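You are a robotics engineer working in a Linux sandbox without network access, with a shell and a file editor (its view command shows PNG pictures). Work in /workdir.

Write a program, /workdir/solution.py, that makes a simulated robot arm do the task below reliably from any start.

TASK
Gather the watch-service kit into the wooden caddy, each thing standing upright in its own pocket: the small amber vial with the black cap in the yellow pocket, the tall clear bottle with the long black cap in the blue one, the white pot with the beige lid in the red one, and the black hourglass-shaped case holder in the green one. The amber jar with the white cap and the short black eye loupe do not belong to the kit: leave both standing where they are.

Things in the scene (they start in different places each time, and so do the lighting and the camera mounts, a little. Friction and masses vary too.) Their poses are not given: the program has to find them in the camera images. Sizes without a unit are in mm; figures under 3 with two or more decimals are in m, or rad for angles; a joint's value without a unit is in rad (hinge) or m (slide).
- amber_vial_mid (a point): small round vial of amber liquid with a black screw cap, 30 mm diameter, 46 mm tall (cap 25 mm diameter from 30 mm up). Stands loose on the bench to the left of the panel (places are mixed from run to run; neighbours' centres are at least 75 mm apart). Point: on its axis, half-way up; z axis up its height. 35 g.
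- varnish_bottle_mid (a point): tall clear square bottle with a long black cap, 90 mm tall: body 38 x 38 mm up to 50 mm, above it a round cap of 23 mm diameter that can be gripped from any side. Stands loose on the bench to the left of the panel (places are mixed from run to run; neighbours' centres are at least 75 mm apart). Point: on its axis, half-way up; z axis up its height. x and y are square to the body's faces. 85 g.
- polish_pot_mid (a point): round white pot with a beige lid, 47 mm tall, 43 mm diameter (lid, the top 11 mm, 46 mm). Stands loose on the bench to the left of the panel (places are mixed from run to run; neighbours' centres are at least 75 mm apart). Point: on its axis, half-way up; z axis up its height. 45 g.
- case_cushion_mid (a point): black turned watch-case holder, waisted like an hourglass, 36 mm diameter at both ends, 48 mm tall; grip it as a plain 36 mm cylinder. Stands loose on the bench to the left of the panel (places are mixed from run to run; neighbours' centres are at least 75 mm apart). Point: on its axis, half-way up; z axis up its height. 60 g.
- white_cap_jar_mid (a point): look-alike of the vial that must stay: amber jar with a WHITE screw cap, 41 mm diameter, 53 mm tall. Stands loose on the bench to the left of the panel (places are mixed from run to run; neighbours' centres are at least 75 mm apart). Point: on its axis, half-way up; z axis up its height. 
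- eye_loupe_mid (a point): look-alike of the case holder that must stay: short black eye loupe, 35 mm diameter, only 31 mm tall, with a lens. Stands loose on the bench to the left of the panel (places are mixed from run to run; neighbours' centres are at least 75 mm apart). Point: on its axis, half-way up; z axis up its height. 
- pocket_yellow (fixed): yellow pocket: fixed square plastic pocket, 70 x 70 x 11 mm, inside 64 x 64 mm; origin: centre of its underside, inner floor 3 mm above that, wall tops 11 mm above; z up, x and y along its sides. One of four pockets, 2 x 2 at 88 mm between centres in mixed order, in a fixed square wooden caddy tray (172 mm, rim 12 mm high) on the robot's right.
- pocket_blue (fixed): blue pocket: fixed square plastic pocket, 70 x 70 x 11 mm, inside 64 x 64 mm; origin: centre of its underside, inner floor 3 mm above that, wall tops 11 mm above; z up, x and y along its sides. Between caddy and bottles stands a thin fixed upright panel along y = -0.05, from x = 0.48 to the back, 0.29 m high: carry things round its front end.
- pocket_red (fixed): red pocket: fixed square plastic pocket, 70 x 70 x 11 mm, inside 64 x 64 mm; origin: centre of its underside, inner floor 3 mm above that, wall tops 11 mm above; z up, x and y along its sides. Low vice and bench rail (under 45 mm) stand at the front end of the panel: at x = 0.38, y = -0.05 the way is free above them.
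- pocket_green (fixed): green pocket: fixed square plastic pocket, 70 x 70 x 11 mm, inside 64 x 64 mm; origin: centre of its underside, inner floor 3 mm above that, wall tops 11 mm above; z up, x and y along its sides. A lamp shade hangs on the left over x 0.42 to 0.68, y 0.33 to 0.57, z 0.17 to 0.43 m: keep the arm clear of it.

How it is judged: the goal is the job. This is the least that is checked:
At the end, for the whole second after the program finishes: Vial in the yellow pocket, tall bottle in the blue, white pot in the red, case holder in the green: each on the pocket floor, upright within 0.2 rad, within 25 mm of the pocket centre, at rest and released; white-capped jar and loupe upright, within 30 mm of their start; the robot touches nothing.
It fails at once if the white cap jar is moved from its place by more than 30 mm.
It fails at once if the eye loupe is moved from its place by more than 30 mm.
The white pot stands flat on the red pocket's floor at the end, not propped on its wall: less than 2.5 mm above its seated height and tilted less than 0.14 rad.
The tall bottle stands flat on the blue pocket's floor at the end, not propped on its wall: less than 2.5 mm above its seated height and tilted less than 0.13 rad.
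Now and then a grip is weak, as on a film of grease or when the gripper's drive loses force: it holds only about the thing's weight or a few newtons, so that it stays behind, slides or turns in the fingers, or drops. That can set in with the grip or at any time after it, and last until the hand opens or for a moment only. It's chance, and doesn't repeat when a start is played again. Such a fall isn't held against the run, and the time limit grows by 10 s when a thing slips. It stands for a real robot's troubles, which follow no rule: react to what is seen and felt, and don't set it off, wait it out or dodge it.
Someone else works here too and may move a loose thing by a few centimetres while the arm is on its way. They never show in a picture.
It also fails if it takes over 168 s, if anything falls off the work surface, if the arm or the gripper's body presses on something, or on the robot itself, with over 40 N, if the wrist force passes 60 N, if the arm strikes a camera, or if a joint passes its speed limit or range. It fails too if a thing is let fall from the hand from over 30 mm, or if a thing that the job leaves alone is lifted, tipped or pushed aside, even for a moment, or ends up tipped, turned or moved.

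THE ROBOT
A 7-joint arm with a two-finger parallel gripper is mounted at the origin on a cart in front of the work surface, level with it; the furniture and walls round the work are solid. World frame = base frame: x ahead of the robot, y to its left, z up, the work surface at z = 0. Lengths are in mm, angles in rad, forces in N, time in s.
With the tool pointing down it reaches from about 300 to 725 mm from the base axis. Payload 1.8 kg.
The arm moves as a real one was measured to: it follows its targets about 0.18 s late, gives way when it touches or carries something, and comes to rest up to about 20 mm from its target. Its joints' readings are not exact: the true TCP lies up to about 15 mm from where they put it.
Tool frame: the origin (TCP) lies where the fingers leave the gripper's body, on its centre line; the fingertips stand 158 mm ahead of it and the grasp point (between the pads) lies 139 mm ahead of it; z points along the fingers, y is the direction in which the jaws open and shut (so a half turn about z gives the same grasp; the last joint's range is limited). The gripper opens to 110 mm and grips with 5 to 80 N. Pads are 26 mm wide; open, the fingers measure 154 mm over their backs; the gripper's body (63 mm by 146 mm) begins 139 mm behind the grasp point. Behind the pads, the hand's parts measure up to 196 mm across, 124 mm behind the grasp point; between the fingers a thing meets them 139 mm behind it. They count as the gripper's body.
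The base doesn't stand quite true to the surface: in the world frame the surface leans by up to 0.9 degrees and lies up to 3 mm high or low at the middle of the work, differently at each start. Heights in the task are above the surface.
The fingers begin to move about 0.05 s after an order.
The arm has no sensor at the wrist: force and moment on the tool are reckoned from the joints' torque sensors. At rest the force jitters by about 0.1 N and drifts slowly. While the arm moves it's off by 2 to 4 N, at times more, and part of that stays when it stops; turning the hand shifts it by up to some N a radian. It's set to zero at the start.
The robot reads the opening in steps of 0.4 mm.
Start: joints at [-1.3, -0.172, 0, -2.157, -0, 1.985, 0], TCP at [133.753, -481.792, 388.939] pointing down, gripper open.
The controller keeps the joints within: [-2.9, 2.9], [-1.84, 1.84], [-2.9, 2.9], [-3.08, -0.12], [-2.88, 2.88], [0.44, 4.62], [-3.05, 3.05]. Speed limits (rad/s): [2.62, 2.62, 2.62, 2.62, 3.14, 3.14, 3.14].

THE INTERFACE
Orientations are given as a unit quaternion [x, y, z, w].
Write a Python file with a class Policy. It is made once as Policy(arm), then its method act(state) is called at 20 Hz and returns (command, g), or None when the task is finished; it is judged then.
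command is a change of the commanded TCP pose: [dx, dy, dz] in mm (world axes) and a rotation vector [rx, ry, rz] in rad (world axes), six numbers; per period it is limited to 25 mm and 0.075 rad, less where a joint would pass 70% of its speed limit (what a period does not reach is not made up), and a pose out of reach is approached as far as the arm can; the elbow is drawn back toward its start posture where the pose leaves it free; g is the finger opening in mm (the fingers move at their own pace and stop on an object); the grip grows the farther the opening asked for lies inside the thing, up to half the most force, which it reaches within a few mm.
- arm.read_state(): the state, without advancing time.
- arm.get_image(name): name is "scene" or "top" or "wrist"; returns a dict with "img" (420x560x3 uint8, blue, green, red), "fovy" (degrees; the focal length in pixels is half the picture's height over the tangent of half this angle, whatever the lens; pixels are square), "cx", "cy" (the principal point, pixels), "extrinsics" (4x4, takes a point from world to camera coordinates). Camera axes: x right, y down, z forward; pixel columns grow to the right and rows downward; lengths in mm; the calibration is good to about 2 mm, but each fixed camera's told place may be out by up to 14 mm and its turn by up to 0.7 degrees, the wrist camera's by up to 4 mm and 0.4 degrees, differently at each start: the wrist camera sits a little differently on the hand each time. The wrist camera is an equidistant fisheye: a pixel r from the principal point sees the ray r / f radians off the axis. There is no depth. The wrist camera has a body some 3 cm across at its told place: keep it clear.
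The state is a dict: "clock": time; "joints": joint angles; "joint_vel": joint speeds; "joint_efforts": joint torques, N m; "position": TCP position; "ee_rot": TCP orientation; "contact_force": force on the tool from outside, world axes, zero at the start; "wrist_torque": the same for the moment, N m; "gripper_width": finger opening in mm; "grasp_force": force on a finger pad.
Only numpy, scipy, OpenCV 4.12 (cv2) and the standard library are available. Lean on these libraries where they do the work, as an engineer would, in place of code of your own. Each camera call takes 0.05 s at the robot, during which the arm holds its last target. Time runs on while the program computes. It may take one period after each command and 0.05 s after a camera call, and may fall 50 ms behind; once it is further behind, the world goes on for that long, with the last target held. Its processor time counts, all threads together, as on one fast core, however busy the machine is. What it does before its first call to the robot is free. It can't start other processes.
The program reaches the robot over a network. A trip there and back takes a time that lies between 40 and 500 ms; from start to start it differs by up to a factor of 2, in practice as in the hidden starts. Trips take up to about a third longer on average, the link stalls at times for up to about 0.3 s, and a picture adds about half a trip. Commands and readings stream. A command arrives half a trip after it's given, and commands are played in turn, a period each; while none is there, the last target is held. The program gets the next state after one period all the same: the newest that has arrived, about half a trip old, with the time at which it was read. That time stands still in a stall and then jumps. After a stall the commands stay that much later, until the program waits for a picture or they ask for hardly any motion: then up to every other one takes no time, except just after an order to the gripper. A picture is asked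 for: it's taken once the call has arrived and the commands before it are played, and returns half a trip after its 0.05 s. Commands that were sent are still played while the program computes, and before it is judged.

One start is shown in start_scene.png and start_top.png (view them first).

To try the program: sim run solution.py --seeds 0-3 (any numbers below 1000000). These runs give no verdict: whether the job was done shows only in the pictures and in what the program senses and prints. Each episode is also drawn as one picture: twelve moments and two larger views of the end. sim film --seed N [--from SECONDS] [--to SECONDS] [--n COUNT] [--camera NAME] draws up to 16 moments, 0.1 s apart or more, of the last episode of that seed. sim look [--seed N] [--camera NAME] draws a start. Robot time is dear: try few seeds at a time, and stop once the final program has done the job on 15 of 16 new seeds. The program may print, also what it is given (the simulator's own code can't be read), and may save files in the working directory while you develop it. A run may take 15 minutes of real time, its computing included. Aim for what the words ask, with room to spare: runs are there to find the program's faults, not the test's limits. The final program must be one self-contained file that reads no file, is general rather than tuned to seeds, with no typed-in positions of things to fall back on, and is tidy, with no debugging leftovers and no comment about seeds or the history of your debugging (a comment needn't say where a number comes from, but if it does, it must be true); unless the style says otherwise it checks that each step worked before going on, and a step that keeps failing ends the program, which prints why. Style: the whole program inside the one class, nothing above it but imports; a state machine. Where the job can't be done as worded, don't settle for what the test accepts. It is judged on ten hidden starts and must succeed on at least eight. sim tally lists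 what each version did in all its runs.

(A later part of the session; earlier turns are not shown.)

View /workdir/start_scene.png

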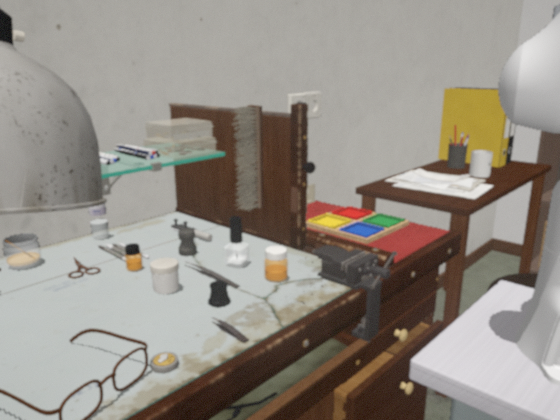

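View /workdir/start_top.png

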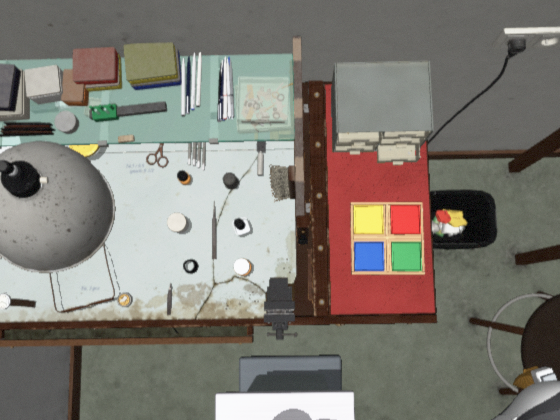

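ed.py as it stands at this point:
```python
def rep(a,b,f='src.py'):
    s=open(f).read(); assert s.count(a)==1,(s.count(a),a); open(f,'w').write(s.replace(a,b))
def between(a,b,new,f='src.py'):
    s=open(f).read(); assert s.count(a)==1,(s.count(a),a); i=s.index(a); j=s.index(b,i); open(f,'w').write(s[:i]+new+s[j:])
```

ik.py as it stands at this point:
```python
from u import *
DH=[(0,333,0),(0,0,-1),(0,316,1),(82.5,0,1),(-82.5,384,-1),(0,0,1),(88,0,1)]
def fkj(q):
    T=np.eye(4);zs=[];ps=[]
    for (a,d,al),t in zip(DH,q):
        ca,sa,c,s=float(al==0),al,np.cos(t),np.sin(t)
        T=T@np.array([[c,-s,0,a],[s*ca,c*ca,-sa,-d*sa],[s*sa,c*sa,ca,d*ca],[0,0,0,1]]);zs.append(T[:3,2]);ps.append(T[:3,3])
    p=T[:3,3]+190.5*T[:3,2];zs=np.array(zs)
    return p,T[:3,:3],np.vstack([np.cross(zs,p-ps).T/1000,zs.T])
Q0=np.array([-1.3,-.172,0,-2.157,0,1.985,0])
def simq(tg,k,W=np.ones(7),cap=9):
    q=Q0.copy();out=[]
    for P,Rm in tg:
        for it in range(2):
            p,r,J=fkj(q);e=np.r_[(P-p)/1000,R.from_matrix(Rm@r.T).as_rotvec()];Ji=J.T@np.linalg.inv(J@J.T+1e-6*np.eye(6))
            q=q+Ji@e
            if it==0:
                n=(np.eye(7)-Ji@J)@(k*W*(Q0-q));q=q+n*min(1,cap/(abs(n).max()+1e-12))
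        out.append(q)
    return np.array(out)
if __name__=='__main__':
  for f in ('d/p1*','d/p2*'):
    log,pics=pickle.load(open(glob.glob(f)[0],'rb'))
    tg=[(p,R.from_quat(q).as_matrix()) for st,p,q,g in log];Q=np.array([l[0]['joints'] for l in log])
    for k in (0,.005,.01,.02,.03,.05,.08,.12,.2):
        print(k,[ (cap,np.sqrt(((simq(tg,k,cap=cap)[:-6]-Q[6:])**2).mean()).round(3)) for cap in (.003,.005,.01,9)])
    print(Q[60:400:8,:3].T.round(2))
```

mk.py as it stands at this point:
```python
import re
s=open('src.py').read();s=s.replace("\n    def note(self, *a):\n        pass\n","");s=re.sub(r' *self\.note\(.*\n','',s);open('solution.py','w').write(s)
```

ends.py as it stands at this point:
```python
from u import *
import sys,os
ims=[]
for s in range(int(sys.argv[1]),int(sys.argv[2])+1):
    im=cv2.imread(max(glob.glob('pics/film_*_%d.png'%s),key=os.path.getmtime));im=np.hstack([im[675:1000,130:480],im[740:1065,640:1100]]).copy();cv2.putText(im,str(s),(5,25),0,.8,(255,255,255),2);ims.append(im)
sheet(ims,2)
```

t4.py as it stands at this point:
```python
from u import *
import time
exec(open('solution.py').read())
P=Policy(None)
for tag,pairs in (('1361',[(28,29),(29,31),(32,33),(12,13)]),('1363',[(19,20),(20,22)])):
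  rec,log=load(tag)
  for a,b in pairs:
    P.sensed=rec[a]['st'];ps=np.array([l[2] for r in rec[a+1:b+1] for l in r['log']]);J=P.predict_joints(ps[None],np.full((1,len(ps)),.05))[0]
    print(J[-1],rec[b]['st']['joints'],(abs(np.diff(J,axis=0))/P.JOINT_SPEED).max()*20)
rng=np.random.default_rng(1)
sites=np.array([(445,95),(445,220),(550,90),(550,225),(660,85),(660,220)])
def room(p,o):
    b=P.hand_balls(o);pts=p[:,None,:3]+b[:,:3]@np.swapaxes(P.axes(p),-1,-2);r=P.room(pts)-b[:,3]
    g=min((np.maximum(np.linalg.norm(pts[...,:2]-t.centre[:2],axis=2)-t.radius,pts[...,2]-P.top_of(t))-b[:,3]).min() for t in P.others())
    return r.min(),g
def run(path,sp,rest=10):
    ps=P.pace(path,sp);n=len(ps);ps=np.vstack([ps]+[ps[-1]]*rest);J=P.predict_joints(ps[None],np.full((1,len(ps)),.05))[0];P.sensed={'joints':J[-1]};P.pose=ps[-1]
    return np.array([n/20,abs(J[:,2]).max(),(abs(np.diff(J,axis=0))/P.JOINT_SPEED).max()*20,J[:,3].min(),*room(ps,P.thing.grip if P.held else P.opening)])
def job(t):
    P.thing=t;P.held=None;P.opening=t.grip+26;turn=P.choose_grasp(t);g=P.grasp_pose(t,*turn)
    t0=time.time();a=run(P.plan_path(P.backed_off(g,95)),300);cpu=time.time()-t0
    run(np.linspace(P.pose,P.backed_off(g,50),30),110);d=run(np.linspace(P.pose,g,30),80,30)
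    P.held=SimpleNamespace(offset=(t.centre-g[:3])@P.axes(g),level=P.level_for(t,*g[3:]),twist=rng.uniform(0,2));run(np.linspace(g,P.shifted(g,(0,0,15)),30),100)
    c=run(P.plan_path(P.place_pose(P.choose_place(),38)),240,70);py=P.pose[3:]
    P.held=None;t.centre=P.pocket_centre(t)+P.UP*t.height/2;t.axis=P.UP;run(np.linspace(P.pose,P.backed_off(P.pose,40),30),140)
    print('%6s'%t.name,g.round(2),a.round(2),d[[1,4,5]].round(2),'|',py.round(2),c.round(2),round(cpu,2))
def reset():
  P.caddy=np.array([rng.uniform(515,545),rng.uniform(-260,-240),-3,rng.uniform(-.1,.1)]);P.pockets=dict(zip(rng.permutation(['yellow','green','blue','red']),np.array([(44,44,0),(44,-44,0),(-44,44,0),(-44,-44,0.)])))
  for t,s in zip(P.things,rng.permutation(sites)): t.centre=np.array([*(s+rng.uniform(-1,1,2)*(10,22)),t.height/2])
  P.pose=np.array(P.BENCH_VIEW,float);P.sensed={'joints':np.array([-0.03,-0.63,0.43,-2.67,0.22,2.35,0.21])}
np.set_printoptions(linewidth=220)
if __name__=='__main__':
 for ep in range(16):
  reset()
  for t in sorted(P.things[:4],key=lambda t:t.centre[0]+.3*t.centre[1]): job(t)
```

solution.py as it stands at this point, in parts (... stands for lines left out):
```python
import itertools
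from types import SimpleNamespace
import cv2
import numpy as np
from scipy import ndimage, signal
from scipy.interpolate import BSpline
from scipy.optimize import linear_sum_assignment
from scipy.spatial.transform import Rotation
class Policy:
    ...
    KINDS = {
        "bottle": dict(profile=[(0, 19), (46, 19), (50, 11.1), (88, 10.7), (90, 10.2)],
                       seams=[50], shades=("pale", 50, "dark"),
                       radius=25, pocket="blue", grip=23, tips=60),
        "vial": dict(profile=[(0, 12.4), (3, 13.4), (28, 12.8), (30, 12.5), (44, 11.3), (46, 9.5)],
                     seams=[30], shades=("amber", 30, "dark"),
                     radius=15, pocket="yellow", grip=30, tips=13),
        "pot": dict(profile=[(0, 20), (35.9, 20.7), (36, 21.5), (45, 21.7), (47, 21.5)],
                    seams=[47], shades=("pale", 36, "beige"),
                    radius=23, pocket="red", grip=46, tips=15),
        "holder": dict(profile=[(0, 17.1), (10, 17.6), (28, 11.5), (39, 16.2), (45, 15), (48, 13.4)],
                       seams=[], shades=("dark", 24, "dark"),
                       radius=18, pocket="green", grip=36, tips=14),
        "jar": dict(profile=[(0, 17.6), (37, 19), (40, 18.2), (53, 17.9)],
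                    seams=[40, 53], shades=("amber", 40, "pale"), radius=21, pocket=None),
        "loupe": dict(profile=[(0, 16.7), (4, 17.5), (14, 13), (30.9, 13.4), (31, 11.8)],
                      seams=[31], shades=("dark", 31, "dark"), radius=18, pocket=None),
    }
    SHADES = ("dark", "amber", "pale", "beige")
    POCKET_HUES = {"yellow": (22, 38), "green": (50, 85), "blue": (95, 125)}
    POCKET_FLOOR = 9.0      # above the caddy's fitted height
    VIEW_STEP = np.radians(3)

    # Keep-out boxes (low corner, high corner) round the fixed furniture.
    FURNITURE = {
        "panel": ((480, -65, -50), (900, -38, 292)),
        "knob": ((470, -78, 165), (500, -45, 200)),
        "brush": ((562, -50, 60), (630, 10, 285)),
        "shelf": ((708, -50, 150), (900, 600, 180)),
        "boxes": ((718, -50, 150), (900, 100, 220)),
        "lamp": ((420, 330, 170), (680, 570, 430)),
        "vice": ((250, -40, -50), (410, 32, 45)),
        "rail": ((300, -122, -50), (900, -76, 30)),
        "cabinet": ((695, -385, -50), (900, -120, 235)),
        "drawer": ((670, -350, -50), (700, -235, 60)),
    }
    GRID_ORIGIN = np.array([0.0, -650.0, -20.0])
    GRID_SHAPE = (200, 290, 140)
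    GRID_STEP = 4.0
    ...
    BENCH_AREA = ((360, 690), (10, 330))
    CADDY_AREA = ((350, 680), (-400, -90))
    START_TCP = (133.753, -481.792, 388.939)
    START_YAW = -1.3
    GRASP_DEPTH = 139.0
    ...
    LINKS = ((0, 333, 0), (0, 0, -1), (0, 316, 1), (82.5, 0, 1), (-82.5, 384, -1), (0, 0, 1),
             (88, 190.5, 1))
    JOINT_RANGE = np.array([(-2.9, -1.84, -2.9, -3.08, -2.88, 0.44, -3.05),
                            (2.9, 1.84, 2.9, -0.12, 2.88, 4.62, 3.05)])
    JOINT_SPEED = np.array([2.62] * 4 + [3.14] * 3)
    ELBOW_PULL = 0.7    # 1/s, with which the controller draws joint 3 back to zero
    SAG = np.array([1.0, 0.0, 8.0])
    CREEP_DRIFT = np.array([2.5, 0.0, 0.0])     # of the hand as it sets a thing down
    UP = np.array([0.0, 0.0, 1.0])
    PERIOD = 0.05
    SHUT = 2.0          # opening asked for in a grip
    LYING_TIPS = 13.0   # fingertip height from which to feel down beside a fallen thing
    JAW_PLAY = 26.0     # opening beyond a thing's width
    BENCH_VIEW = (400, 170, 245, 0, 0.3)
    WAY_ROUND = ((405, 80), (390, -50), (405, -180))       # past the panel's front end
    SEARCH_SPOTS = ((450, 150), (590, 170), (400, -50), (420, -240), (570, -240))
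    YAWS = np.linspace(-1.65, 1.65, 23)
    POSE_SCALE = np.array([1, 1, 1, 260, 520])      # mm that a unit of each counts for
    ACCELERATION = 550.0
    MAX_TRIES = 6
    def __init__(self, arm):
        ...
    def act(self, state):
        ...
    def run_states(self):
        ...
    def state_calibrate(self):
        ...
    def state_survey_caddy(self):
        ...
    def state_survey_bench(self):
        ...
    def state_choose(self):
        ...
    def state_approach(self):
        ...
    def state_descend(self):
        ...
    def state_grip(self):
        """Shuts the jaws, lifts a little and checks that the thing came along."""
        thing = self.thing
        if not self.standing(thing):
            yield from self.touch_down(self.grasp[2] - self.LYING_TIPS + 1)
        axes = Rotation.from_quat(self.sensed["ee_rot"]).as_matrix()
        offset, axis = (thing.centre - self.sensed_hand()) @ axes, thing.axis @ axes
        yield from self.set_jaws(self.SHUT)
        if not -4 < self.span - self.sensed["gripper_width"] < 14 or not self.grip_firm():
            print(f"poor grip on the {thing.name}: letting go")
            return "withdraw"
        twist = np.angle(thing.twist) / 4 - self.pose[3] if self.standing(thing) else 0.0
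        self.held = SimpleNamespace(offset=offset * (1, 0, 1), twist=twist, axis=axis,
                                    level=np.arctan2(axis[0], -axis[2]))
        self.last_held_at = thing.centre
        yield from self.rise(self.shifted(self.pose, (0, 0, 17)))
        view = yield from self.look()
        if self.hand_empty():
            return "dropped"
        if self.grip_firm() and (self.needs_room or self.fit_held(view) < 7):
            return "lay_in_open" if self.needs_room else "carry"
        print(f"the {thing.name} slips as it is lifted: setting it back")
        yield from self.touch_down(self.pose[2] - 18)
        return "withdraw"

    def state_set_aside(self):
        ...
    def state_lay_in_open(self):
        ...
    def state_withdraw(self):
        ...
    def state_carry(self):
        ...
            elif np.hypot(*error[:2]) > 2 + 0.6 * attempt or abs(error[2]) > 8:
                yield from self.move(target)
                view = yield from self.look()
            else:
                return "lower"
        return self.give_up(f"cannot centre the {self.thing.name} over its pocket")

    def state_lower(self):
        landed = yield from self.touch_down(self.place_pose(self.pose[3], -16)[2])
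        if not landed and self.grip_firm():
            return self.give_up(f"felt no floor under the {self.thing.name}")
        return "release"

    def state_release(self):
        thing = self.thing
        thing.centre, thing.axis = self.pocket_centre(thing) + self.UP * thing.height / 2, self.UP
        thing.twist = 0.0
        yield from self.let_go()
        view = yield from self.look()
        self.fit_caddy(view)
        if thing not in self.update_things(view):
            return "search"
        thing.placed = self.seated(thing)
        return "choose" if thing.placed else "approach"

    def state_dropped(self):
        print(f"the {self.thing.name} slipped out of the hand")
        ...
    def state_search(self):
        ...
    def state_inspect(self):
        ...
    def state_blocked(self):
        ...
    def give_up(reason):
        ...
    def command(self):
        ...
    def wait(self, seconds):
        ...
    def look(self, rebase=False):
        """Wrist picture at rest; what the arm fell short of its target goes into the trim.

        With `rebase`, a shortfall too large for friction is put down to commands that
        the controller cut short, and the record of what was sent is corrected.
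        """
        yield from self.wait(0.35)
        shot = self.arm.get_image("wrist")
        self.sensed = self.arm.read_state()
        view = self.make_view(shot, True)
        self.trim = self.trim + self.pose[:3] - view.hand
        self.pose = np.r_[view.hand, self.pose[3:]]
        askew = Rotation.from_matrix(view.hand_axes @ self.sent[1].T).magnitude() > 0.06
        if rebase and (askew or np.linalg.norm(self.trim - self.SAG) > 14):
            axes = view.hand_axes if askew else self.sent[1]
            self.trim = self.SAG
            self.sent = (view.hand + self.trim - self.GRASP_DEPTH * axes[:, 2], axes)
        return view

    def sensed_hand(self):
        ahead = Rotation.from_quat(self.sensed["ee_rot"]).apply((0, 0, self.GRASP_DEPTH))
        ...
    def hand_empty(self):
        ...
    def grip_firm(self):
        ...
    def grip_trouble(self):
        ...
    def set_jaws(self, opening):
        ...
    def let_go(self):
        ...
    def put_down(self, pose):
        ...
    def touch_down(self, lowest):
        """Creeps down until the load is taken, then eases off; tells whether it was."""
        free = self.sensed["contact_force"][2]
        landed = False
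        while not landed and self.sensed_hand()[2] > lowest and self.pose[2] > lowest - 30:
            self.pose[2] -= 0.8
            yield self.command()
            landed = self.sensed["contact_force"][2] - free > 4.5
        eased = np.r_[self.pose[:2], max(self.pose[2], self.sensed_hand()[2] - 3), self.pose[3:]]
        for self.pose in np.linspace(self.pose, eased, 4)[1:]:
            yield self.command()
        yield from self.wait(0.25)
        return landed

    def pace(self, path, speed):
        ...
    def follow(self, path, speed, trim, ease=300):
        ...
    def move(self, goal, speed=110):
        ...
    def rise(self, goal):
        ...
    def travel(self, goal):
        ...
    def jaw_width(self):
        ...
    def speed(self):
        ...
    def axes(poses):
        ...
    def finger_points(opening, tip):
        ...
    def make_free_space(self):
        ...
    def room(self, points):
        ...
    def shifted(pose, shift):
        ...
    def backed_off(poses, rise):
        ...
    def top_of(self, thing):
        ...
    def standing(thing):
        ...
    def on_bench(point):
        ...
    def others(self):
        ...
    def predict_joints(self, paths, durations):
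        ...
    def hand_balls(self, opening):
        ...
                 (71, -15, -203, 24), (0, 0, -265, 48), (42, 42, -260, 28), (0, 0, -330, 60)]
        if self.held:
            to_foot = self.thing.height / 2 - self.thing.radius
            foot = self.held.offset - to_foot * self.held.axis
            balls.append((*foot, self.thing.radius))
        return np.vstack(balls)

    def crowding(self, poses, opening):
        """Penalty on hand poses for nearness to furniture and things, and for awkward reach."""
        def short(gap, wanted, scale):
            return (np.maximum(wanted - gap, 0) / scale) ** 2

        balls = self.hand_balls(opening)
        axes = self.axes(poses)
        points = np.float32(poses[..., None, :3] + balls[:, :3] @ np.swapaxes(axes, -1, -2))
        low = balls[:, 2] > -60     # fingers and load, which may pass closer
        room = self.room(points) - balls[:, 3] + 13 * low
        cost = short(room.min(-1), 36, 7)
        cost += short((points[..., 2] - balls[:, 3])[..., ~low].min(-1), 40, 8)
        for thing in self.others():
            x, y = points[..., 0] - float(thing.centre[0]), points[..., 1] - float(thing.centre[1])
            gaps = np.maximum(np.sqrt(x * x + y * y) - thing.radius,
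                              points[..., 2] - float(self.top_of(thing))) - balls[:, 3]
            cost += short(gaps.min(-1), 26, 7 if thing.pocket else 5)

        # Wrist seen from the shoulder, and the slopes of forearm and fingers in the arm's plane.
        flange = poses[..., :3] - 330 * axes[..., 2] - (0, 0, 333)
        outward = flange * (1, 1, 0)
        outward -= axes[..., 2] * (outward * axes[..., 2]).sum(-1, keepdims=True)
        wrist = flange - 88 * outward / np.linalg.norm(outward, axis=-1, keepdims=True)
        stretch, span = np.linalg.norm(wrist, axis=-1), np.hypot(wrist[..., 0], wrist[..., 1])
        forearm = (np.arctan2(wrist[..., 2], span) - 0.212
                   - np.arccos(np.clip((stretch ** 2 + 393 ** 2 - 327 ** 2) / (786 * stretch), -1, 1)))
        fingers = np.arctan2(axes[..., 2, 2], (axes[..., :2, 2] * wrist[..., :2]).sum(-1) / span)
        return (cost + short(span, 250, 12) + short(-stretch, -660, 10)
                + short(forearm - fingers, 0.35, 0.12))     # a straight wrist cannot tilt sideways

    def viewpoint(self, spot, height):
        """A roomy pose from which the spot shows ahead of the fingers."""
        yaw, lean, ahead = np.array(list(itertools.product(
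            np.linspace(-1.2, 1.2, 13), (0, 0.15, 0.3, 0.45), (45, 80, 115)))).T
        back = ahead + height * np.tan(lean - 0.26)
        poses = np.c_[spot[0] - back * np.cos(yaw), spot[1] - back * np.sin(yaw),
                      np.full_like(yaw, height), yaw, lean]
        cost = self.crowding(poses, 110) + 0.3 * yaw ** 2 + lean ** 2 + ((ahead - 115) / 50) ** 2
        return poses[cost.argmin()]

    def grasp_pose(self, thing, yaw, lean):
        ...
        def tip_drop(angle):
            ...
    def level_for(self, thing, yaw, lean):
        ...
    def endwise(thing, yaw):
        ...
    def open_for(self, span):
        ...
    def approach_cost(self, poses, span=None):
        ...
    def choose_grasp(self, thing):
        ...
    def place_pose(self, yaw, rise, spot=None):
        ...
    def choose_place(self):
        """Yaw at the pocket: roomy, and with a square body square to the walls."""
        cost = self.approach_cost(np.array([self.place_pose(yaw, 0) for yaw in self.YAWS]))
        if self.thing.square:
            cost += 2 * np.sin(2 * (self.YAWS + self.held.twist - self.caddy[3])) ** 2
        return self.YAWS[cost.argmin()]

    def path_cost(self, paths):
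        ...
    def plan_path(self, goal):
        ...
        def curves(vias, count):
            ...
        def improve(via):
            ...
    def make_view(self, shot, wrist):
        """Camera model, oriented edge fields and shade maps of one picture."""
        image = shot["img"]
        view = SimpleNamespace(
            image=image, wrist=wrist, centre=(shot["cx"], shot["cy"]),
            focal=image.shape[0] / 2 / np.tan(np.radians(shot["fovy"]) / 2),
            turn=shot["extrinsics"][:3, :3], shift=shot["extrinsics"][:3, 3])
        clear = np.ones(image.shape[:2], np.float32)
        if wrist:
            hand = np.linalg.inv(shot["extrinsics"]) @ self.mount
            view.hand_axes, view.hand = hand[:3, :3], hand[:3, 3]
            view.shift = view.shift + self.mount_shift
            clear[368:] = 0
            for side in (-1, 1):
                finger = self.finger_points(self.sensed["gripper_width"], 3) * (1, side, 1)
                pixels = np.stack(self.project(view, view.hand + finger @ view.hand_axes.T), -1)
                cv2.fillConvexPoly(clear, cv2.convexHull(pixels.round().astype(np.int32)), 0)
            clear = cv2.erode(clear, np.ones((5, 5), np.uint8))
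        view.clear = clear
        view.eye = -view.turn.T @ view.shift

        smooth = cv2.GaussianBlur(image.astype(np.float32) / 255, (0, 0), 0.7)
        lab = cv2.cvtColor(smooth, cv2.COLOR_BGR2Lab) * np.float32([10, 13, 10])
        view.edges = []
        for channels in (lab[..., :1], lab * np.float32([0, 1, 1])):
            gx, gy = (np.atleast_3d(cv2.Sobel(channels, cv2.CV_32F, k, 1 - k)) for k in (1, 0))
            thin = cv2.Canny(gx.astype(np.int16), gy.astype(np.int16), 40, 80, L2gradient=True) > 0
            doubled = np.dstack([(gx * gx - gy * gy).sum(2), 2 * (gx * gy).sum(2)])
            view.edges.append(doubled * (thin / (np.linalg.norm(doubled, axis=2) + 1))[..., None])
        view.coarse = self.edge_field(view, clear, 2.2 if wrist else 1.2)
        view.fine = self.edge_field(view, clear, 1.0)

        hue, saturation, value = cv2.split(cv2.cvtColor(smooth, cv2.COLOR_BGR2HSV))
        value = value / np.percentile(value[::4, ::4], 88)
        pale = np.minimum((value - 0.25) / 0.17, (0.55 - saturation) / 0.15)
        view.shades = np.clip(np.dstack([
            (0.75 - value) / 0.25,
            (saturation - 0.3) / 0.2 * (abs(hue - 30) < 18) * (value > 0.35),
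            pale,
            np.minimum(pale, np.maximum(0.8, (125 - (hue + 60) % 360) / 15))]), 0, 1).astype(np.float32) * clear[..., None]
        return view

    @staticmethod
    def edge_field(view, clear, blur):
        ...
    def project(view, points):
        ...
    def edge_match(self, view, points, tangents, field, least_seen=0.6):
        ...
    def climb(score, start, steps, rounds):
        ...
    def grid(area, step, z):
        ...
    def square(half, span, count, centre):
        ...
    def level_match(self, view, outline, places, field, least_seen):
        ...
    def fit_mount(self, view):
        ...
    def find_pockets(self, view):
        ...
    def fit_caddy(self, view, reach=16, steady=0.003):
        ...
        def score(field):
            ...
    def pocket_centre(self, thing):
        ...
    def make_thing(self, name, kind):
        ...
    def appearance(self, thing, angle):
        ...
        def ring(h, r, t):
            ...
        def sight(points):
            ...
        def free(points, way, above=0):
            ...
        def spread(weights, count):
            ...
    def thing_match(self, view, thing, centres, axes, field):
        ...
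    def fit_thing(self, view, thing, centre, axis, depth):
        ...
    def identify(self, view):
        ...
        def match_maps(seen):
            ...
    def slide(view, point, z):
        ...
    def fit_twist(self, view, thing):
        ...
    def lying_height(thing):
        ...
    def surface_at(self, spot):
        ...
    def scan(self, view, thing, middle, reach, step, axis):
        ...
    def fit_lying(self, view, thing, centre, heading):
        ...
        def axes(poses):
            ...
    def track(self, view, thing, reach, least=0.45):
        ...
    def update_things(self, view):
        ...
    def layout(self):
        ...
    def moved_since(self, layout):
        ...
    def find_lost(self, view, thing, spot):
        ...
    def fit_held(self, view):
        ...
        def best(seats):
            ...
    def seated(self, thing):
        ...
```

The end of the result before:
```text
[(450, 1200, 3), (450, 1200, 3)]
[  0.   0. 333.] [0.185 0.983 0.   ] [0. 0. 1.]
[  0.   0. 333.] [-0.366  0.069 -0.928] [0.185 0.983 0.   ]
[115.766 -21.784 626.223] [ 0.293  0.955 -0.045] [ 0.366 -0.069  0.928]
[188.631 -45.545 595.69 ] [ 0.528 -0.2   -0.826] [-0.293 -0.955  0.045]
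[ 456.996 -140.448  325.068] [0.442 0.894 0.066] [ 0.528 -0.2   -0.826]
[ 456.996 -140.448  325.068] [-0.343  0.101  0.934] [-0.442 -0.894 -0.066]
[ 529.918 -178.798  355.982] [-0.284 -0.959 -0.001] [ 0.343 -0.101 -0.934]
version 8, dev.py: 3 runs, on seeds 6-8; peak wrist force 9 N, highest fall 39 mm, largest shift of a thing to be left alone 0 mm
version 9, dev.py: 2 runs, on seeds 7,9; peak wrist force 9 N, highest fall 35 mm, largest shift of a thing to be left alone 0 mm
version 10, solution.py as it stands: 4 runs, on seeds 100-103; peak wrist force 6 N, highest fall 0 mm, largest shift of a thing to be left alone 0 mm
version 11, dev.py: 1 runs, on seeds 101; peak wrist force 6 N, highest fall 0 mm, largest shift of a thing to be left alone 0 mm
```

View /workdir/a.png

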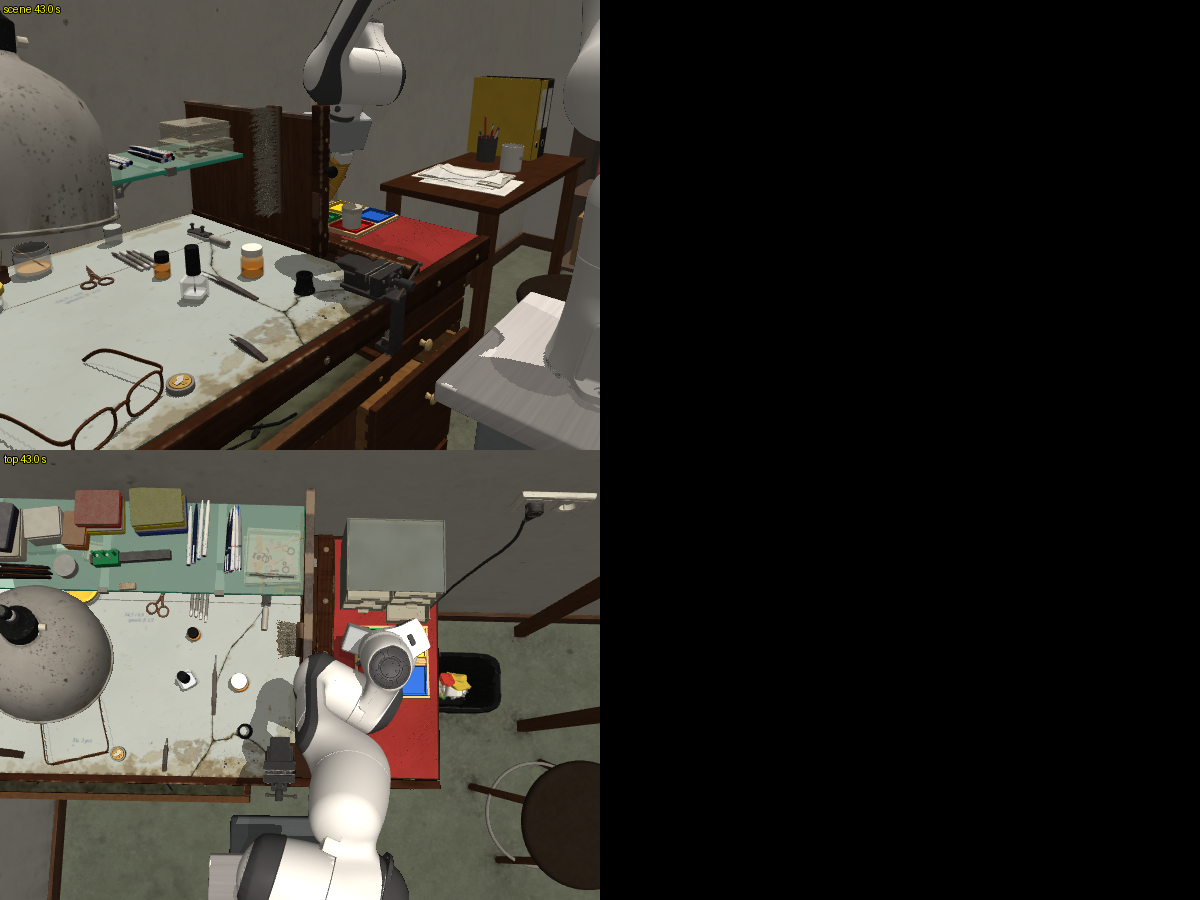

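```bash
cd /workdir; python3 - <<'E'
from ed import *
between("\n        # Wrist seen from the shoulder","    def viewpoint",'''        wrist, forearm, housing = self.arm_shape(poses)
        cost += short(self.room(housing).min(-1) - self.HOUSING_RADIUS, 26, 6)
        span = np.hypot(wrist[..., 0], wrist[..., 1])
        fingers = np.arctan2(axes[..., 2, 2], (axes[..., :2, 2] * wrist[..., :2]).sum(-1) / span)
        return (cost + short(span, 250, 12) + short(-np.linalg.norm(wrist, axis=-1), -660, 10)
                + short(forearm - fingers, 0.35, 0.12))     # a straight wrist cannot tilt sideways

''')
rep('''    def crowding(self''','''    def arm_shape(self, poses):
        """With the elbow up: the wrist from the shoulder, the forearm's slope, and two points
        in the wrist's housing, which juts out to the arm's left.
        """
        def unit(vectors):
            return vectors / np.linalg.norm(vectors, axis=-1, keepdims=True)

        shoulder, upper, lower, crank = (0, 0, 333), 327, 393, 0.212
        ahead = self.axes(poses)[..., 2]
        last_joint = poses[..., :3] - 330 * ahead - shoulder
        outward = unit(last_joint * (1, 1, 0))
        for _ in range(3):
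            wrist = last_joint - 88 * outward
            stretch = np.linalg.norm(wrist, axis=-1, keepdims=True)
            cosine = (stretch ** 2 + lower ** 2 - upper ** 2) / (2 * lower * stretch)
            slope = np.arcsin(wrist[..., 2:] / stretch) - np.arccos(cosine.clip(-1, 1)) - crank
            forearm = unit(wrist * (1, 1, 0)) * np.cos(slope) + self.UP * np.sin(slope)
            left = unit(np.cross(forearm + 0.3 * outward, ahead))
            outward = np.cross(ahead, left)
        wrist = last_joint - 88 * outward
        return wrist, slope[..., 0], np.stack([wrist + shoulder + y * left for y in (10, 80)], -2)

    def crowding(self''')
rep("    SAG = np","    HOUSING_RADIUS = 55.0\n    SAG = np")
rep('''"panel": ((480, -65, -50), (900, -38, 292)),''','''"panel": ((492, -65, -50), (900, -38, 292)),''')
rep('"knob": ((470, -78, 165), (500, -45, 200))','"knob": ((470, -78, 165), (500, -45, 200))')
rep('''"panel": ((492''','''"panel": ((480''')
rep("self.sensed_hand()[2] > lowest and self.pose[2] > lowest - 30:","lowest < self.sensed_hand()[2] < self.pose[2] + 25:")
rep('"""Creeps down until the load is taken, then eases off; tells whether it was."""','"""Creeps down until the hand lands or stalls, then eases off; tells whether it landed."""')
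between("    def state_lower","    def state_release",'''    def state_lower(self):
        """Feels for the pocket's floor; if the arm is held up short of it, tries another yaw."""
        floor = self.place_pose(self.pose[3], 0)[2]
        landed = yield from self.touch_down(floor - 14)
        if landed or self.sensed_hand()[2] < floor - 10:    # in a weak grip it slides unfelt
            return "release"
        self.held.bad_yaws.append(self.pose[3])
        if len(self.held.bad_yaws) > 2:
            return self.give_up(f"cannot lower the {self.thing.name} to its pocket's floor")
        print(f"the arm is held up before the {self.thing.name} lands: turning the hand")
        yield from self.rise(self.shifted(self.pose, (0, 0, 35)))
        yield from self.look()
        return "carry"

''')
rep("level=np.arctan2(axis[0], -axis[2]))\n","level=np.arctan2(axis[0], -axis[2]), bad_yaws=[])\n")
rep("        return self.YAWS[cost.argmin()]","        for yaw in self.held.bad_yaws:\n            cost += 30 * (abs(self.YAWS - yaw) < 0.5)\n        return self.YAWS[cost.argmin()]")
between("        pale = np.minimum((value","        return view\n\n    @staticmethod\n    def edge_field",'''        dark = (0.75 - value) / 0.25
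        amber = (saturation - 0.3) / 0.2 * (abs(hue - 30) < 18) * (value > 0.35)
        pale = np.minimum((value - 0.25) / 0.17, (0.55 - saturation) / 0.15)
        warm = (125 - (hue + 60) % 360) / 15
        beige = np.minimum(pale, np.maximum(warm, 0.8))
        view.shades = np.float32(np.dstack([dark, amber, pale, beige]).clip(0, 1)) * clear[..., None]
''')
s=open('t4.py').read()
s=s.replace("twist=rng.uniform(0,2))","twist=rng.uniform(0,2),bad_yaws=[],axis=t.axis@P.axes(g))").replace("P.opening=t.grip+26;turn","P.opening=t.grip+26;P.span=t.grip;turn").replace("'solution.py'","'src.py'").replace("rng.uniform(515,545),rng.uniform(-260,-240)","rng.uniform(490,602),rng.uniform(-270,-235)")
s=s[:s.index('for tag,pairs')]+'''from ik import DH
def housing(q):
    T=np.eye(4)
    for (a,d,al),t in list(zip(DH,q))[:5]:
        ca,sa,c,s=float(al==0),al,np.cos(t),np.sin(t)
        T=T@np.array([[c,-s,0,a],[s*ca,c*ca,-sa,-d*sa],[s*sa,c*sa,ca,d*ca],[0,0,0,1]])
    return np.array([T[:3,3]+y*T[:3,1] for y in (10,80)])
'''+s[s.index('rng=np'):]
s=s.replace("J[:,3].min(),*room","min(P.room(housing(q)).min()-55 for q in J[::2]),*room").replace("240,70);py","240,20);e=run(np.linspace(P.pose,P.shifted(P.pose,(0,0,-38)),30),15,30);py").replace("c.round(2),round(cpu,2)","c.round(2),e[3:].round()")
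open('t4.py','w').write(s)
E
cat > t10.py <<'E'
src=open('t4.py').read();exec(src[:src.index("if __name")])
for f in sorted(glob.glob('d/r_*.pkl'))[4:]:
  rec,log=load(f[4:-4]);e=[]
  for r in rec[3:]:
    T=pose(r['st']);p=np.r_[T[:3,3]+139*T[:3,2],np.arctan2(T[0,1],-T[1,1]),np.arcsin(T[2,0])]
    e.append(np.linalg.norm(P.arm_shape(p)[2][1]-housing(r['st']['joints'])[1]))
  c=[(P.room(housing(l[8])).min()-55,l[1]) for l in log[::3]]
  print(f[-8:-4],'model err med %.0f max %.0f'%(np.median(e),max(e)),min(c))
E
python3 t10.py; OMP_NUM_THREADS=1 python3 t4.py | tr -s ' '
```

```text
1604 model err med 5 max 33 (np.float32(13.0), 'carry')
1606 model err med 5 max 33 (np.float32(4.5399017), 'release')
1607 model err med 4 max 34 (np.float32(21.419891), 'descend')
1610 model err med 5 max 33 (np.float32(21.0), 'carry')
1821 model err med 5 max 33 (np.float32(72.310646), 'grip')
1822 model err med 4 max 33 (np.float32(35.426765), 'lower')
1825 model err med 4 max 33 (np.float32(78.39041), 'search')
1964 model err med 4 max 33 (np.float32(17.0), 'carry')
1965 model err med 4 max 33 (np.float32(9.0), 'carry')
1966 model err med 7 max 33 (np.float32(38.813644), 'lower')
2179 model err med 7 max 35 (np.float32(72.56175), 'descend')
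2180 model err med 4 max 35 (np.float32(33.0), 'descend')
2408 model err med 5 max 34 (np.float32(-18.654438), 'lower')
holder [450.77 211.34 33.98 0. 0.08] [ 1.35 0.47 0.35 89.35 44. 68.15] [ 0.23 44. 50.96] | [0.15 0.08] [ 3.45 0.52 0.35 69.71 21.45 27. ] [ 78. 36. 270.]
bottle [548.18 92.18 79.98 -0.6 0.08] [ 3. 0.4 0.4 104.18 33.48 8.08] [ 0.19 39.85 55.62] | [0. 0.08] [ 3.15 0.46 0.31 113. 19.94 24.94] [103. 130. 47.]
 vial [540.55 236.15 34.55 0.75 0.24] [ 3. 0.28 0.33 63.54 34. 10. ] [ 0.14 40. 57.08] | [0.6 0.24] [ 3.6 0.54 0.34 41.66 20.06 29.96] [43. 40. 27.]
 pot [660.76 77.51 38. -0.75 0.56] [ 3.6 0.57 0.49 81.47 26.93 19.99] [ 0.18 24.33 31.19] | [1.05 0.56] [ 4.3 0.66 0.5 97.33 20.68 19.89] [145. 33. 8.]
bottle [445.32 78.1 79. 0. 0. ] [ 1.5 0.46 0.24 145. 48.5 108. ] [ 0.12 27.29 71.12] | [0.45 0. ] [ 3.05 0.33 0.35 106.42 19.94 63.14] [107. 74. 288.]
 pot [552.26 108.36 37.12 -0.6 0.32] [ 3.1 0.52 0.4 109.2 36.4 11.53] [ 0.25 58.14 35.86] | [0.6 0.32] [ 3.6 0.57 0.42 57.61 16.64 23.22] [51. 17. 59.]
holder [540.79 226.26 36.12 1.35 0.32] [ 3.15 0.22 0.35 88.89 12.21 13.39] [ 0.12 72. 26.11] | [0. 0.32] [ 3.85 0.28 0.26 61. 8.31 21.59] [56. 8. 28.]
 vial [662.47 97.17 35.56 -0.45 0.4 ] [ 3.35 0.54 0.38 84.32 23.41 14.18] [ 0.21 32. 18.95] | [1.35 0.4 ] [ 4. 0.57 0.46 77.26 19. 24.62] [121. 48. 26.]
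holder [440.48 198.31 33. -0.6 0. ] [ 1.7 0.47 0.25 77.68 52. 56. ] [ 0.23 52. 26.57] | [0. 0.] [ 3.4 0.44 0.34 64.27 14.57 21.99] [ 30. 44. 191.]
 pot [557.53 88.76 35.83 -0.9 0.16] [ 3. 0.45 0.37 66.92 34.7 19.27] [ 0.2 36. 37.46] | [0.3 0.16] [ 3.5 0.58 0.38 62.95 22.22 24.09] [31. 40. 45.]
bottle [653.83 66.59 83. -0.75 0.56] [ 3.7 0.5 0.43 68.03 30. 8. ] [ 0.17 18.87 85.35] | [1.35 0.56] [ 4.95 0.6 0.45 93.49 21.1 31.08] [145. 47. 40.]
 vial [667.1 235.9 35.12 0.3 0.32] [ 3.85 0.53 0.49 45. 28.64 10. ] [ 0.17 28. 66.58] | [0.45 0.32] [ 3.7 0.54 0.31 33. 21.01 23.5 ] [127. 128. 36.]
 vial [452.71 102.06 32. 0. 0. ] [ 1.5 0.46 0.29 124.43 68. 55.71] [ 0.13 39.81 42. ] | [0. 0.] [ 3.25 0.36 0.35 72.06 20.06 56.27] [ 85. 47. 306.]
bottle [453.38 234.38 80.83 0.75 0.16] [ 3.05 0.34 0.39 109.76 33.48 11.1 ] [ 0.19 36. 34.21] | [0.3 0.16] [ 3.25 0.45 0.24 90.6 21.17 40.38] [141. 140. 50.]
holder [544.23 104.58 34.83 -0.3 0.16] [ 2.8 0.49 0.31 108.33 34. 10.55] [ 0.24 37.28 44.52] | [0.15 0.16] [ 3.1 0.37 0.32 51.96 16.93 29.92] [27. 48. 31.]
 pot [544.91 236.81 35.83 0.9 0.16] [ 2.95 0.3 0.29 46.37 27.2 18.24] [ 0.15 32. 41.47] | [-0.75 0.16] [ 3.75 0.29 0.35 25.89 18.48 29.92] [78. 43. 30.]
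holder [438.93 116.83 33. 0. 0. ] [ 1.5 0.46 0.28 120.6 74.89 63. ] [ 0.15 36.89 40.99] | [0. 0.] [ 3.1 0.4 0.34 72.06 20.17 53.96] [ 91. 67. 295.]
 vial [447.64 233.65 33.83 0.75 0.16] [ 3.05 0.34 0.34 109.21 41.23 11.45] [ 0.18 36. 41.65] | [0. 0.16] [ 3.25 0.41 0.28 54.51 19. 39.36] [29. 68. 30.]
bottle [548.62 241.16 81.55 0.75 0.24] [ 2.85 0.27 0.29 68.62 27.2 11.14] [ 0.14 36. 48.18] | [-0.3 0.24] [ 3.55 0.4 0.21 38.64 21. 43.67] [129. 140. 47.]
 pot [656.84 86.92 38. -0.75 0.56] [ 3.45 0.53 0.47 77.97 26.31 15.43] [ 0.18 33.29 27.93] | [1.05 0.56] [ 5.65 0.69 0.41 97.47 24. 17.22] [145. 56. 5.]
 pot [441.26 98.37 34.98 0.6 0.08] [ 1.65 0.46 0.32 145. 55.71 40.02] [ 0.05 48.51 29.37] | [0. 0.08] [ 2.95 0.32 0.26 87.55 19.95 35.78] [ 84. 128. 305.]
bottle [437.19 206.94 79. 0. 0. ] [ 2.75 0.46 0.31 90.23 39.4 8. ] [ 0.24 52. 84.74] | [0.6 0. ] [ 3.35 0.39 0.37 75.11 22. 25.48] [113. 51. 38.]
holder [559.43 102.09 34.83 -0.6 0.16] [ 3.05 0.46 0.43 96.7 34.01 10. ] [ 0.21 35.54 51.72] | [1.05 0.16] [ 3.65 0.55 0.41 71.02 21. 28.3 ] [57. 47. 27.]
 vial [655.68 76.82 36. -0.75 0.56] [ 4.05 0.6 0.49 89.55 23.43 10.14] [ 0.21 30.53 61.64] | [1.2 0.56] [ 5.5 0.65 0.41 95.14 19. 38.7 ] [145. 52. 25.]
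bottle [443.03 85.99 79. 0. 0. ] [ 1.6 0.46 0.16 145. 55.86 108. ] [ 0.12 30.08 55.03] | [0.15 0. ] [ 2.9 0.34 0.27 132.28 20.27 68. ] [128. 140. 318.]
 pot [449.67 206.26 34. 0. 0. ] [ 2.8 0.49 0.28 67.52 44. 12.15] [ 0.24 44. 75.71] | [0. 0.] [ 3.6 0.42 0.36 66.66 20.05 22.53] [95. 44. 38.]
 vial [666.94 68.48 36. -0.75 0.56] [ 3.45 0.53 0.45 91.7 25.61 8. ] [ 0.18 24. 41.6 ] | [1.35 0.56] [ 6. 0.72 0.4 87.65 20. 26.76] [145. 72. 21.]
holder [657.85 208.2 34.83 0. 0.16] [ 3.8 0.52 0.41 33.2 34. 20.81] [ 0.18 40. 64.3 ] | [0.9 0.16] [ 3.95 0.53 0.41 29. 20.83 26.42] [65. 68. 30.]
 vial [454.43 85.56 34.55 -0.75 0.24] [ 1.85 0.52 0.33 143.89 76.27 61. ] [ 0.3 23.85 50.78] | [0.15 0.24] [ 3.3 0.54 0.47 38.64 18.44 56.87] [ 23. 18. 211.]
 pot [449.96 217.48 37.12 -0.15 0.32] [ 3. 0.64 0.35 59.97 22.36 20.96] [ 0.43 27.5 54.02] | [0. 0.32] [ 3.55 0.57 0.42 64.54 8.05 31.87] [78. 7. 30.]
holder [654.19 102.82 36.12 -0.3 0.32] [ 3.3 0.48 0.36 98.91 23.41 14.56] [ 0.18 28. 17.56] | [0.3 0.32] [ 3.65 0.53 0.35 76.38 19.22 23.66] [55. 64. 55.]
bottle [650.33 219.72 80.83 0.3 0.16] [ 3.2 0.47 0.41 51.68 24.08 14.18] [ 0.21 36. 66.82] | [0.45 0.16] [ 3.95 0.48 0.36 25. 19.94 24.74] [141. 91. 40.]
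holder [447.04 85.66 33.98 0. 0.08] [ 1.4 0.46 0.25 145. 55.71 78.95] [ 0.14 23. 61.7 ] | [0.15 0.08] [ 3.2 0.43 0.31 61.35 20.02 70.15] [ 24. 44. 197.]
 vial [450.83 224.63 32. -0.9 0. ] [ 3.25 0.5 0.36 58.65 35.11 10.99] [ 0.24 36. 41.93] | [0.45 0. ] [ 3.95 0.46 0.34 58.28 17.02 31.06] [81. 47. 29.]
 pot [557.23 100.22 35.83 -0.6 0.16] [ 3. 0.5 0.4 99.67 36.44 20.19] [ 0.23 37.28 31.2 ] | [0. 0.16] [ 2.8 0.5 0.35 80.47 21.78 40.18] [48. 36. 49.]
bottle [661.24 80.06 82.86 -0.6 0.48] [ 3.05 0.5 0.38 85.35 22.41 8. ] [ 0.19 29.73 85.77] | [0.3 0.48] [ 3.85 0.72 0.41 107.3 17.95 40.27] [145. 135. 34.]
 pot [435.92 80.69 34. 0.3 0. ] [ 1.6 0.46 0.21 145. 48.66 56.51] [ 0.09 27.86 45.74] | [0. 0.] [ 3.15 0.32 0.35 74.5 19.76 53.88] [ 91. 63. 299.]
bottle [437.88 229.56 79. -1.05 0. ] [ 3.15 0.51 0.37 82.07 36. 8. ] [ 0.27 36. 47.04] | [0. 0.] [ 3.35 0.47 0.33 65. 19.94 40.12] [77. 71. 40.]
holder [543.84 91.63 34.83 -0.6 0.16] [ 2.85 0.43 0.38 106.16 31.34 10. ] [ 0.2 37.52 62.71] | [0. 0.16] [ 2.95 0.43 0.31 105.9 20.83 44.8 ] [80. 68. 47.]
 vial [655.53 68.9 36. -0.75 0.56] [ 3.4 0.54 0.47 94.45 32.06 10.84] [ 0.16 23.41 63.85] | [0.75 0.56] [ 4.65 0.71 0.42 92.18 22.7 23.18] [145. 140. 33.]
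bottle [436.95 105.6 79. 0. 0. ] [ 1.45 0.46 0.25 140.27 75.68 102. ] [ 0.14 39.71 61.61] | [0.6 0. ] [ 2.85 0.4 0.3 131.72 24.04 57.4 ] [124. 140. 287.]
 vial [448.01 224.69 32. -0.9 0. ] [ 3.1 0.52 0.42 58.65 36. 10. ] [ 0.26 36. 44.67] | [0.75 0. ] [ 3.65 0.44 0.31 58.28 20.51 27.68] [50. 56. 26.]
 pot [540.68 86.9 35.83 -0.6 0.16] [ 2.75 0.5 0.42 84.46 39.25 21.07] [ 0.23 37.4 31.31] | [0. 0.16] [ 3.05 0.45 0.32 104.45 19.95 25.57] [86. 92. 38.]
holder [663.7 204.88 34.83 0. 0.16] [ 3.15 0.45 0.43 37.2 23.41 12.14] [ 0.18 36. 53.8 ] | [0.75 0.16] [ 3.7 0.42 0.32 33. 24.63 24.15] [56. 60. 30.]
holder [437.33 202.98 33. 0. 0. ] [ 1.45 0.46 0.33 77.8 52. 78. ] [ 0.2 52. 35.93] | [0. 0.] [ 3.1 0.43 0.31 77.97 21. 29.22] [ 57. 40. 205.]
bottle [546.78 106.48 79. -0.6 0. ] [ 2.8 0.36 0.36 87.47 39.6 8.66] [ 0.17 36.06 51.09] | [-0.15 0. ] [ 3.25 0.45 0.3 101.12 15. 23.57] [119. 135. 45.]
 pot [558.54 230.38 35.83 0.6 0.16] [ 3. 0.32 0.26 42.18 36. 12.15] [ 0.15 36. 38.59] | [0. 0.16] [ 3.5 0.36 0.29 29.85 20. 22.86] [ 74. 104. 38.]
 vial [658.38 66.61 36. -0.75 0.56] [ 3.35 0.56 0.48 94.45 32.06 10.7 ] [ 0.18 20.4 39.22] | [1.35 0.56] [ 4.7 0.65 0.43 86.92 21.4 24.83] [145. 52. 24.]
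 vial [436.31 80.31 33.83 0.75 0.16] [ 1.6 0.46 0.39 145. 45.25 69.73] [ 0.03 38.47 58.13] | [0.45 0.16] [ 3. 0.3 0.34 54.26 21.06 63.14] [ 35. 35. 210.]
bottle [441.99 231.23 79. -1.05 0. ] [ 3.35 0.52 0.38 72.53 32.56 11.14] [ 0.27 36. 61.11] | [-0.15 0. ] [ 3.25 0.44 0.35 59.4 19.15 50.49] [72. 50. 50.]
holder [661.15 84.96 36.86 -0.6 0.48] [ 3.1 0.51 0.44 100.59 31.24 10. ] [ 0.18 28. 36.07] | [0.9 0.48] [ 4.3 0.57 0.46 82.42 26.15 22.54] [145. 118. 31.]
 pot [655.54 222.21 37.12 0.3 0.32] [ 3.45 0.56 0.38 57.07 28.23 18.01] [ 0.2 40. 50.26] | [0.6 0.32] [ 4.2 0.48 0.32 45. 20. 21.92] [136. 30. 28.]
holder [447.8 75.05 33. 0. 0. ] [ 1.55 0.46 0.26 145. 40. 64.12] [ 0.12 26. 64.12] | [0. 0.] [ 3. 0.33 0.34 86.45 22.71 54.63] [ 91. 87. 282.]
 vial [559.67 203.12 33.83 0. 0.16] [ 2.95 0.47 0.36 49.17 34. 11.59] [ 0.22 52. 52.62] | [0. 0.16] [ 3.8 0.48 0.34 45. 20.51 21.22] [87. 37. 53.]
 pot [657.32 65.57 38. -0.9 0.56] [ 3.55 0.54 0.45 66.06 21.54 20.64] [ 0.18 17.89 23.46] | [1.2 0.56] [ 4.9 0.68 0.49 100.99 20.42 22.26] [145. 31. 36.]
bottle [654.23 204.06 79.98 0. 0.08] [ 3.7 0.52 0.41 55. 24.1 9.44] [ 0.2 44.41 100.7 ] | [-0.15 0.08] [ 3.55 0.33 0.37 25. 19.55 34.17] [72. 63. 42.]
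bottle [439.87 94.74 79. 0. 0. ] [ 1.55 0.46 0.2 145. 63.75 102. ] [ 0.13 35. 62.43] | [0.6 0. ] [ 2.75 0.33 0.29 99.74 22. 73.61] [ 78. 73. 213.]
holder [555.57 80.23 35.55 -0.6 0.24] [ 2.9 0.52 0.47 113.72 32.2 10. ] [ 0.24 35.38 45.96] | [0.15 0.24] [ 3.75 0.55 0.39 63.6 21.31 20.2 ] [29. 34. 43.]
 pot [550.82 212.38 36.55 0. 0.24] [ 3.1 0.53 0.39 65.3 27.2 17.73] [ 0.24 40. 61.04] | [0. 0.24] [ 3.95 0.58 0.43 67.11 18.44 27.22] [87. 31. 29.]
 vial [660.44 219.08 34.55 0.15 0.24] [ 3.4 0.44 0.4 41. 30.02 11.49] [ 0.19 40. 70.09] | [0.9 0.24] [ 3.95 0.55 0.38 33. 19. 32.12] [145. 106. 32.]
bottle [443.84 92.34 79. 0. 0. ] [ 1.5 0.46 0.27 145. 59.6 102. ] [ 0.13 34.54 48.73] | [-0.15 0. ] [ 2.85 0.34 0.24 135.66 22. 61.54] [119. 134. 275.]
 pot [553.51 76.97 36.55 -0.6 0.24] [ 2.8 0.51 0.3 117.34 42.12 12.15] [ 0.24 34.23 56.97] | [0.15 0.24] [ 3.15 0.55 0.44 62.48 21.78 25.89] [29. 40. 43.]
holder [547.07 226.91 34.83 0.6 0.16] [ 2.95 0.35 0.32 49.94 24.41 13.78] [ 0.17 36. 55.07] | [0.9 0.16] [ 3.1 0.41 0.31 36.21 22.26 27.05] [73. 40. 22.]
 vial [662.65 214.77 34.55 0.15 0.24] [ 3.25 0.49 0.35 45. 36.22 10.14] [ 0.19 36. 46.08] | [-0.15 0.24] [ 3.55 0.45 0.34 37. 19.83 21.54] [ 62. 117. 28.]
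```

```bash
cd /workdir; python3 - <<'E'
from ed import *
rep("self.HOUSING_RADIUS, 26, 6)","self.HOUSING_RADIUS, 20, 6)")
between("            gaps = np.maximum(np.sqrt(x * x","        wrist, forearm, housing",'''            aside, above = np.sqrt(x * x + y * y), points[..., 2] - float(self.top_of(thing))
            gaps = np.maximum(aside - thing.radius, above)
            if thing.square and self.standing(thing):   # slimmer above its shoulder
                gaps = np.minimum(np.maximum(gaps, above + thing.height - thing.seams[0]),
                                  np.maximum(aside - thing.grip / 2 - 3, above))
            gap = (gaps - balls[:, 3]).min(-1)
            cost += short(gap, 26, 7 if thing.pocket else 5) + short(gap, 12, 4)
''')
E
python3 mk.py; sim run solution.py --seeds 101 | grep -v drawn;  sim run solution.py --seeds 200-203 | grep -v drawn; python3 ends.py 200 203
```

View /workdir/a.png

```text
seed 101: ran (109.28 s, 7.67 s of it while the program computed)
  peaks (forces smoothed over 0.04 s; joint_speed as a share of its limit): {'wrist_N': 5.62, 'joint_speed': 0.4}
  printed:
    the vial slips as it is lifted: setting it back
    the vial slips as it is lifted: setting it back
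    done: all four things stand in their pockets
1 run
seed 200: ran (89.56 s, 6.91 s of it while the program computed)
  peaks (forces smoothed over 0.04 s; joint_speed as a share of its limit): {'wrist_N': 7.17, 'joint_speed': 0.44}
  printed:
    done: all four things stand in their pockets
seed 201: ran (156.77 s, 16.22 s of it while the program computed)
  peaks (forces smoothed over 0.04 s; joint_speed as a share of its limit): {'wrist_N': 6.49, 'joint_speed': 0.45}
  printed:
    poor grip on the pot: letting go
    the vial slips as it is lifted: setting it back
    giving up: the holder is not in its pocket after 6 tries
seed 202: ran (107.37 s, 7.6 s of it while the program computed)
  peaks (forces smoothed over 0.04 s; joint_speed as a share of its limit): {'wrist_N': 5.31, 'joint_speed': 0.49}
  printed:
    the holder slips as it is lifted: setting it back
    the pot slips as it is lifted: setting it back
    done: all four things stand in their pockets
seed 203: ran (99.47 s, 7.83 s of it while the program computed)
  peaks (forces smoothed over 0.04 s; joint_speed as a share of its limit): {'wrist_N': 6.44, 'joint_speed': 0.4}; upsets: ['amber_vial was moved 23 mm at 9.4 s']
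  printed:
    the vial slips as it is lifted: setting it back
    done: all four things stand in their pockets
4 run
```

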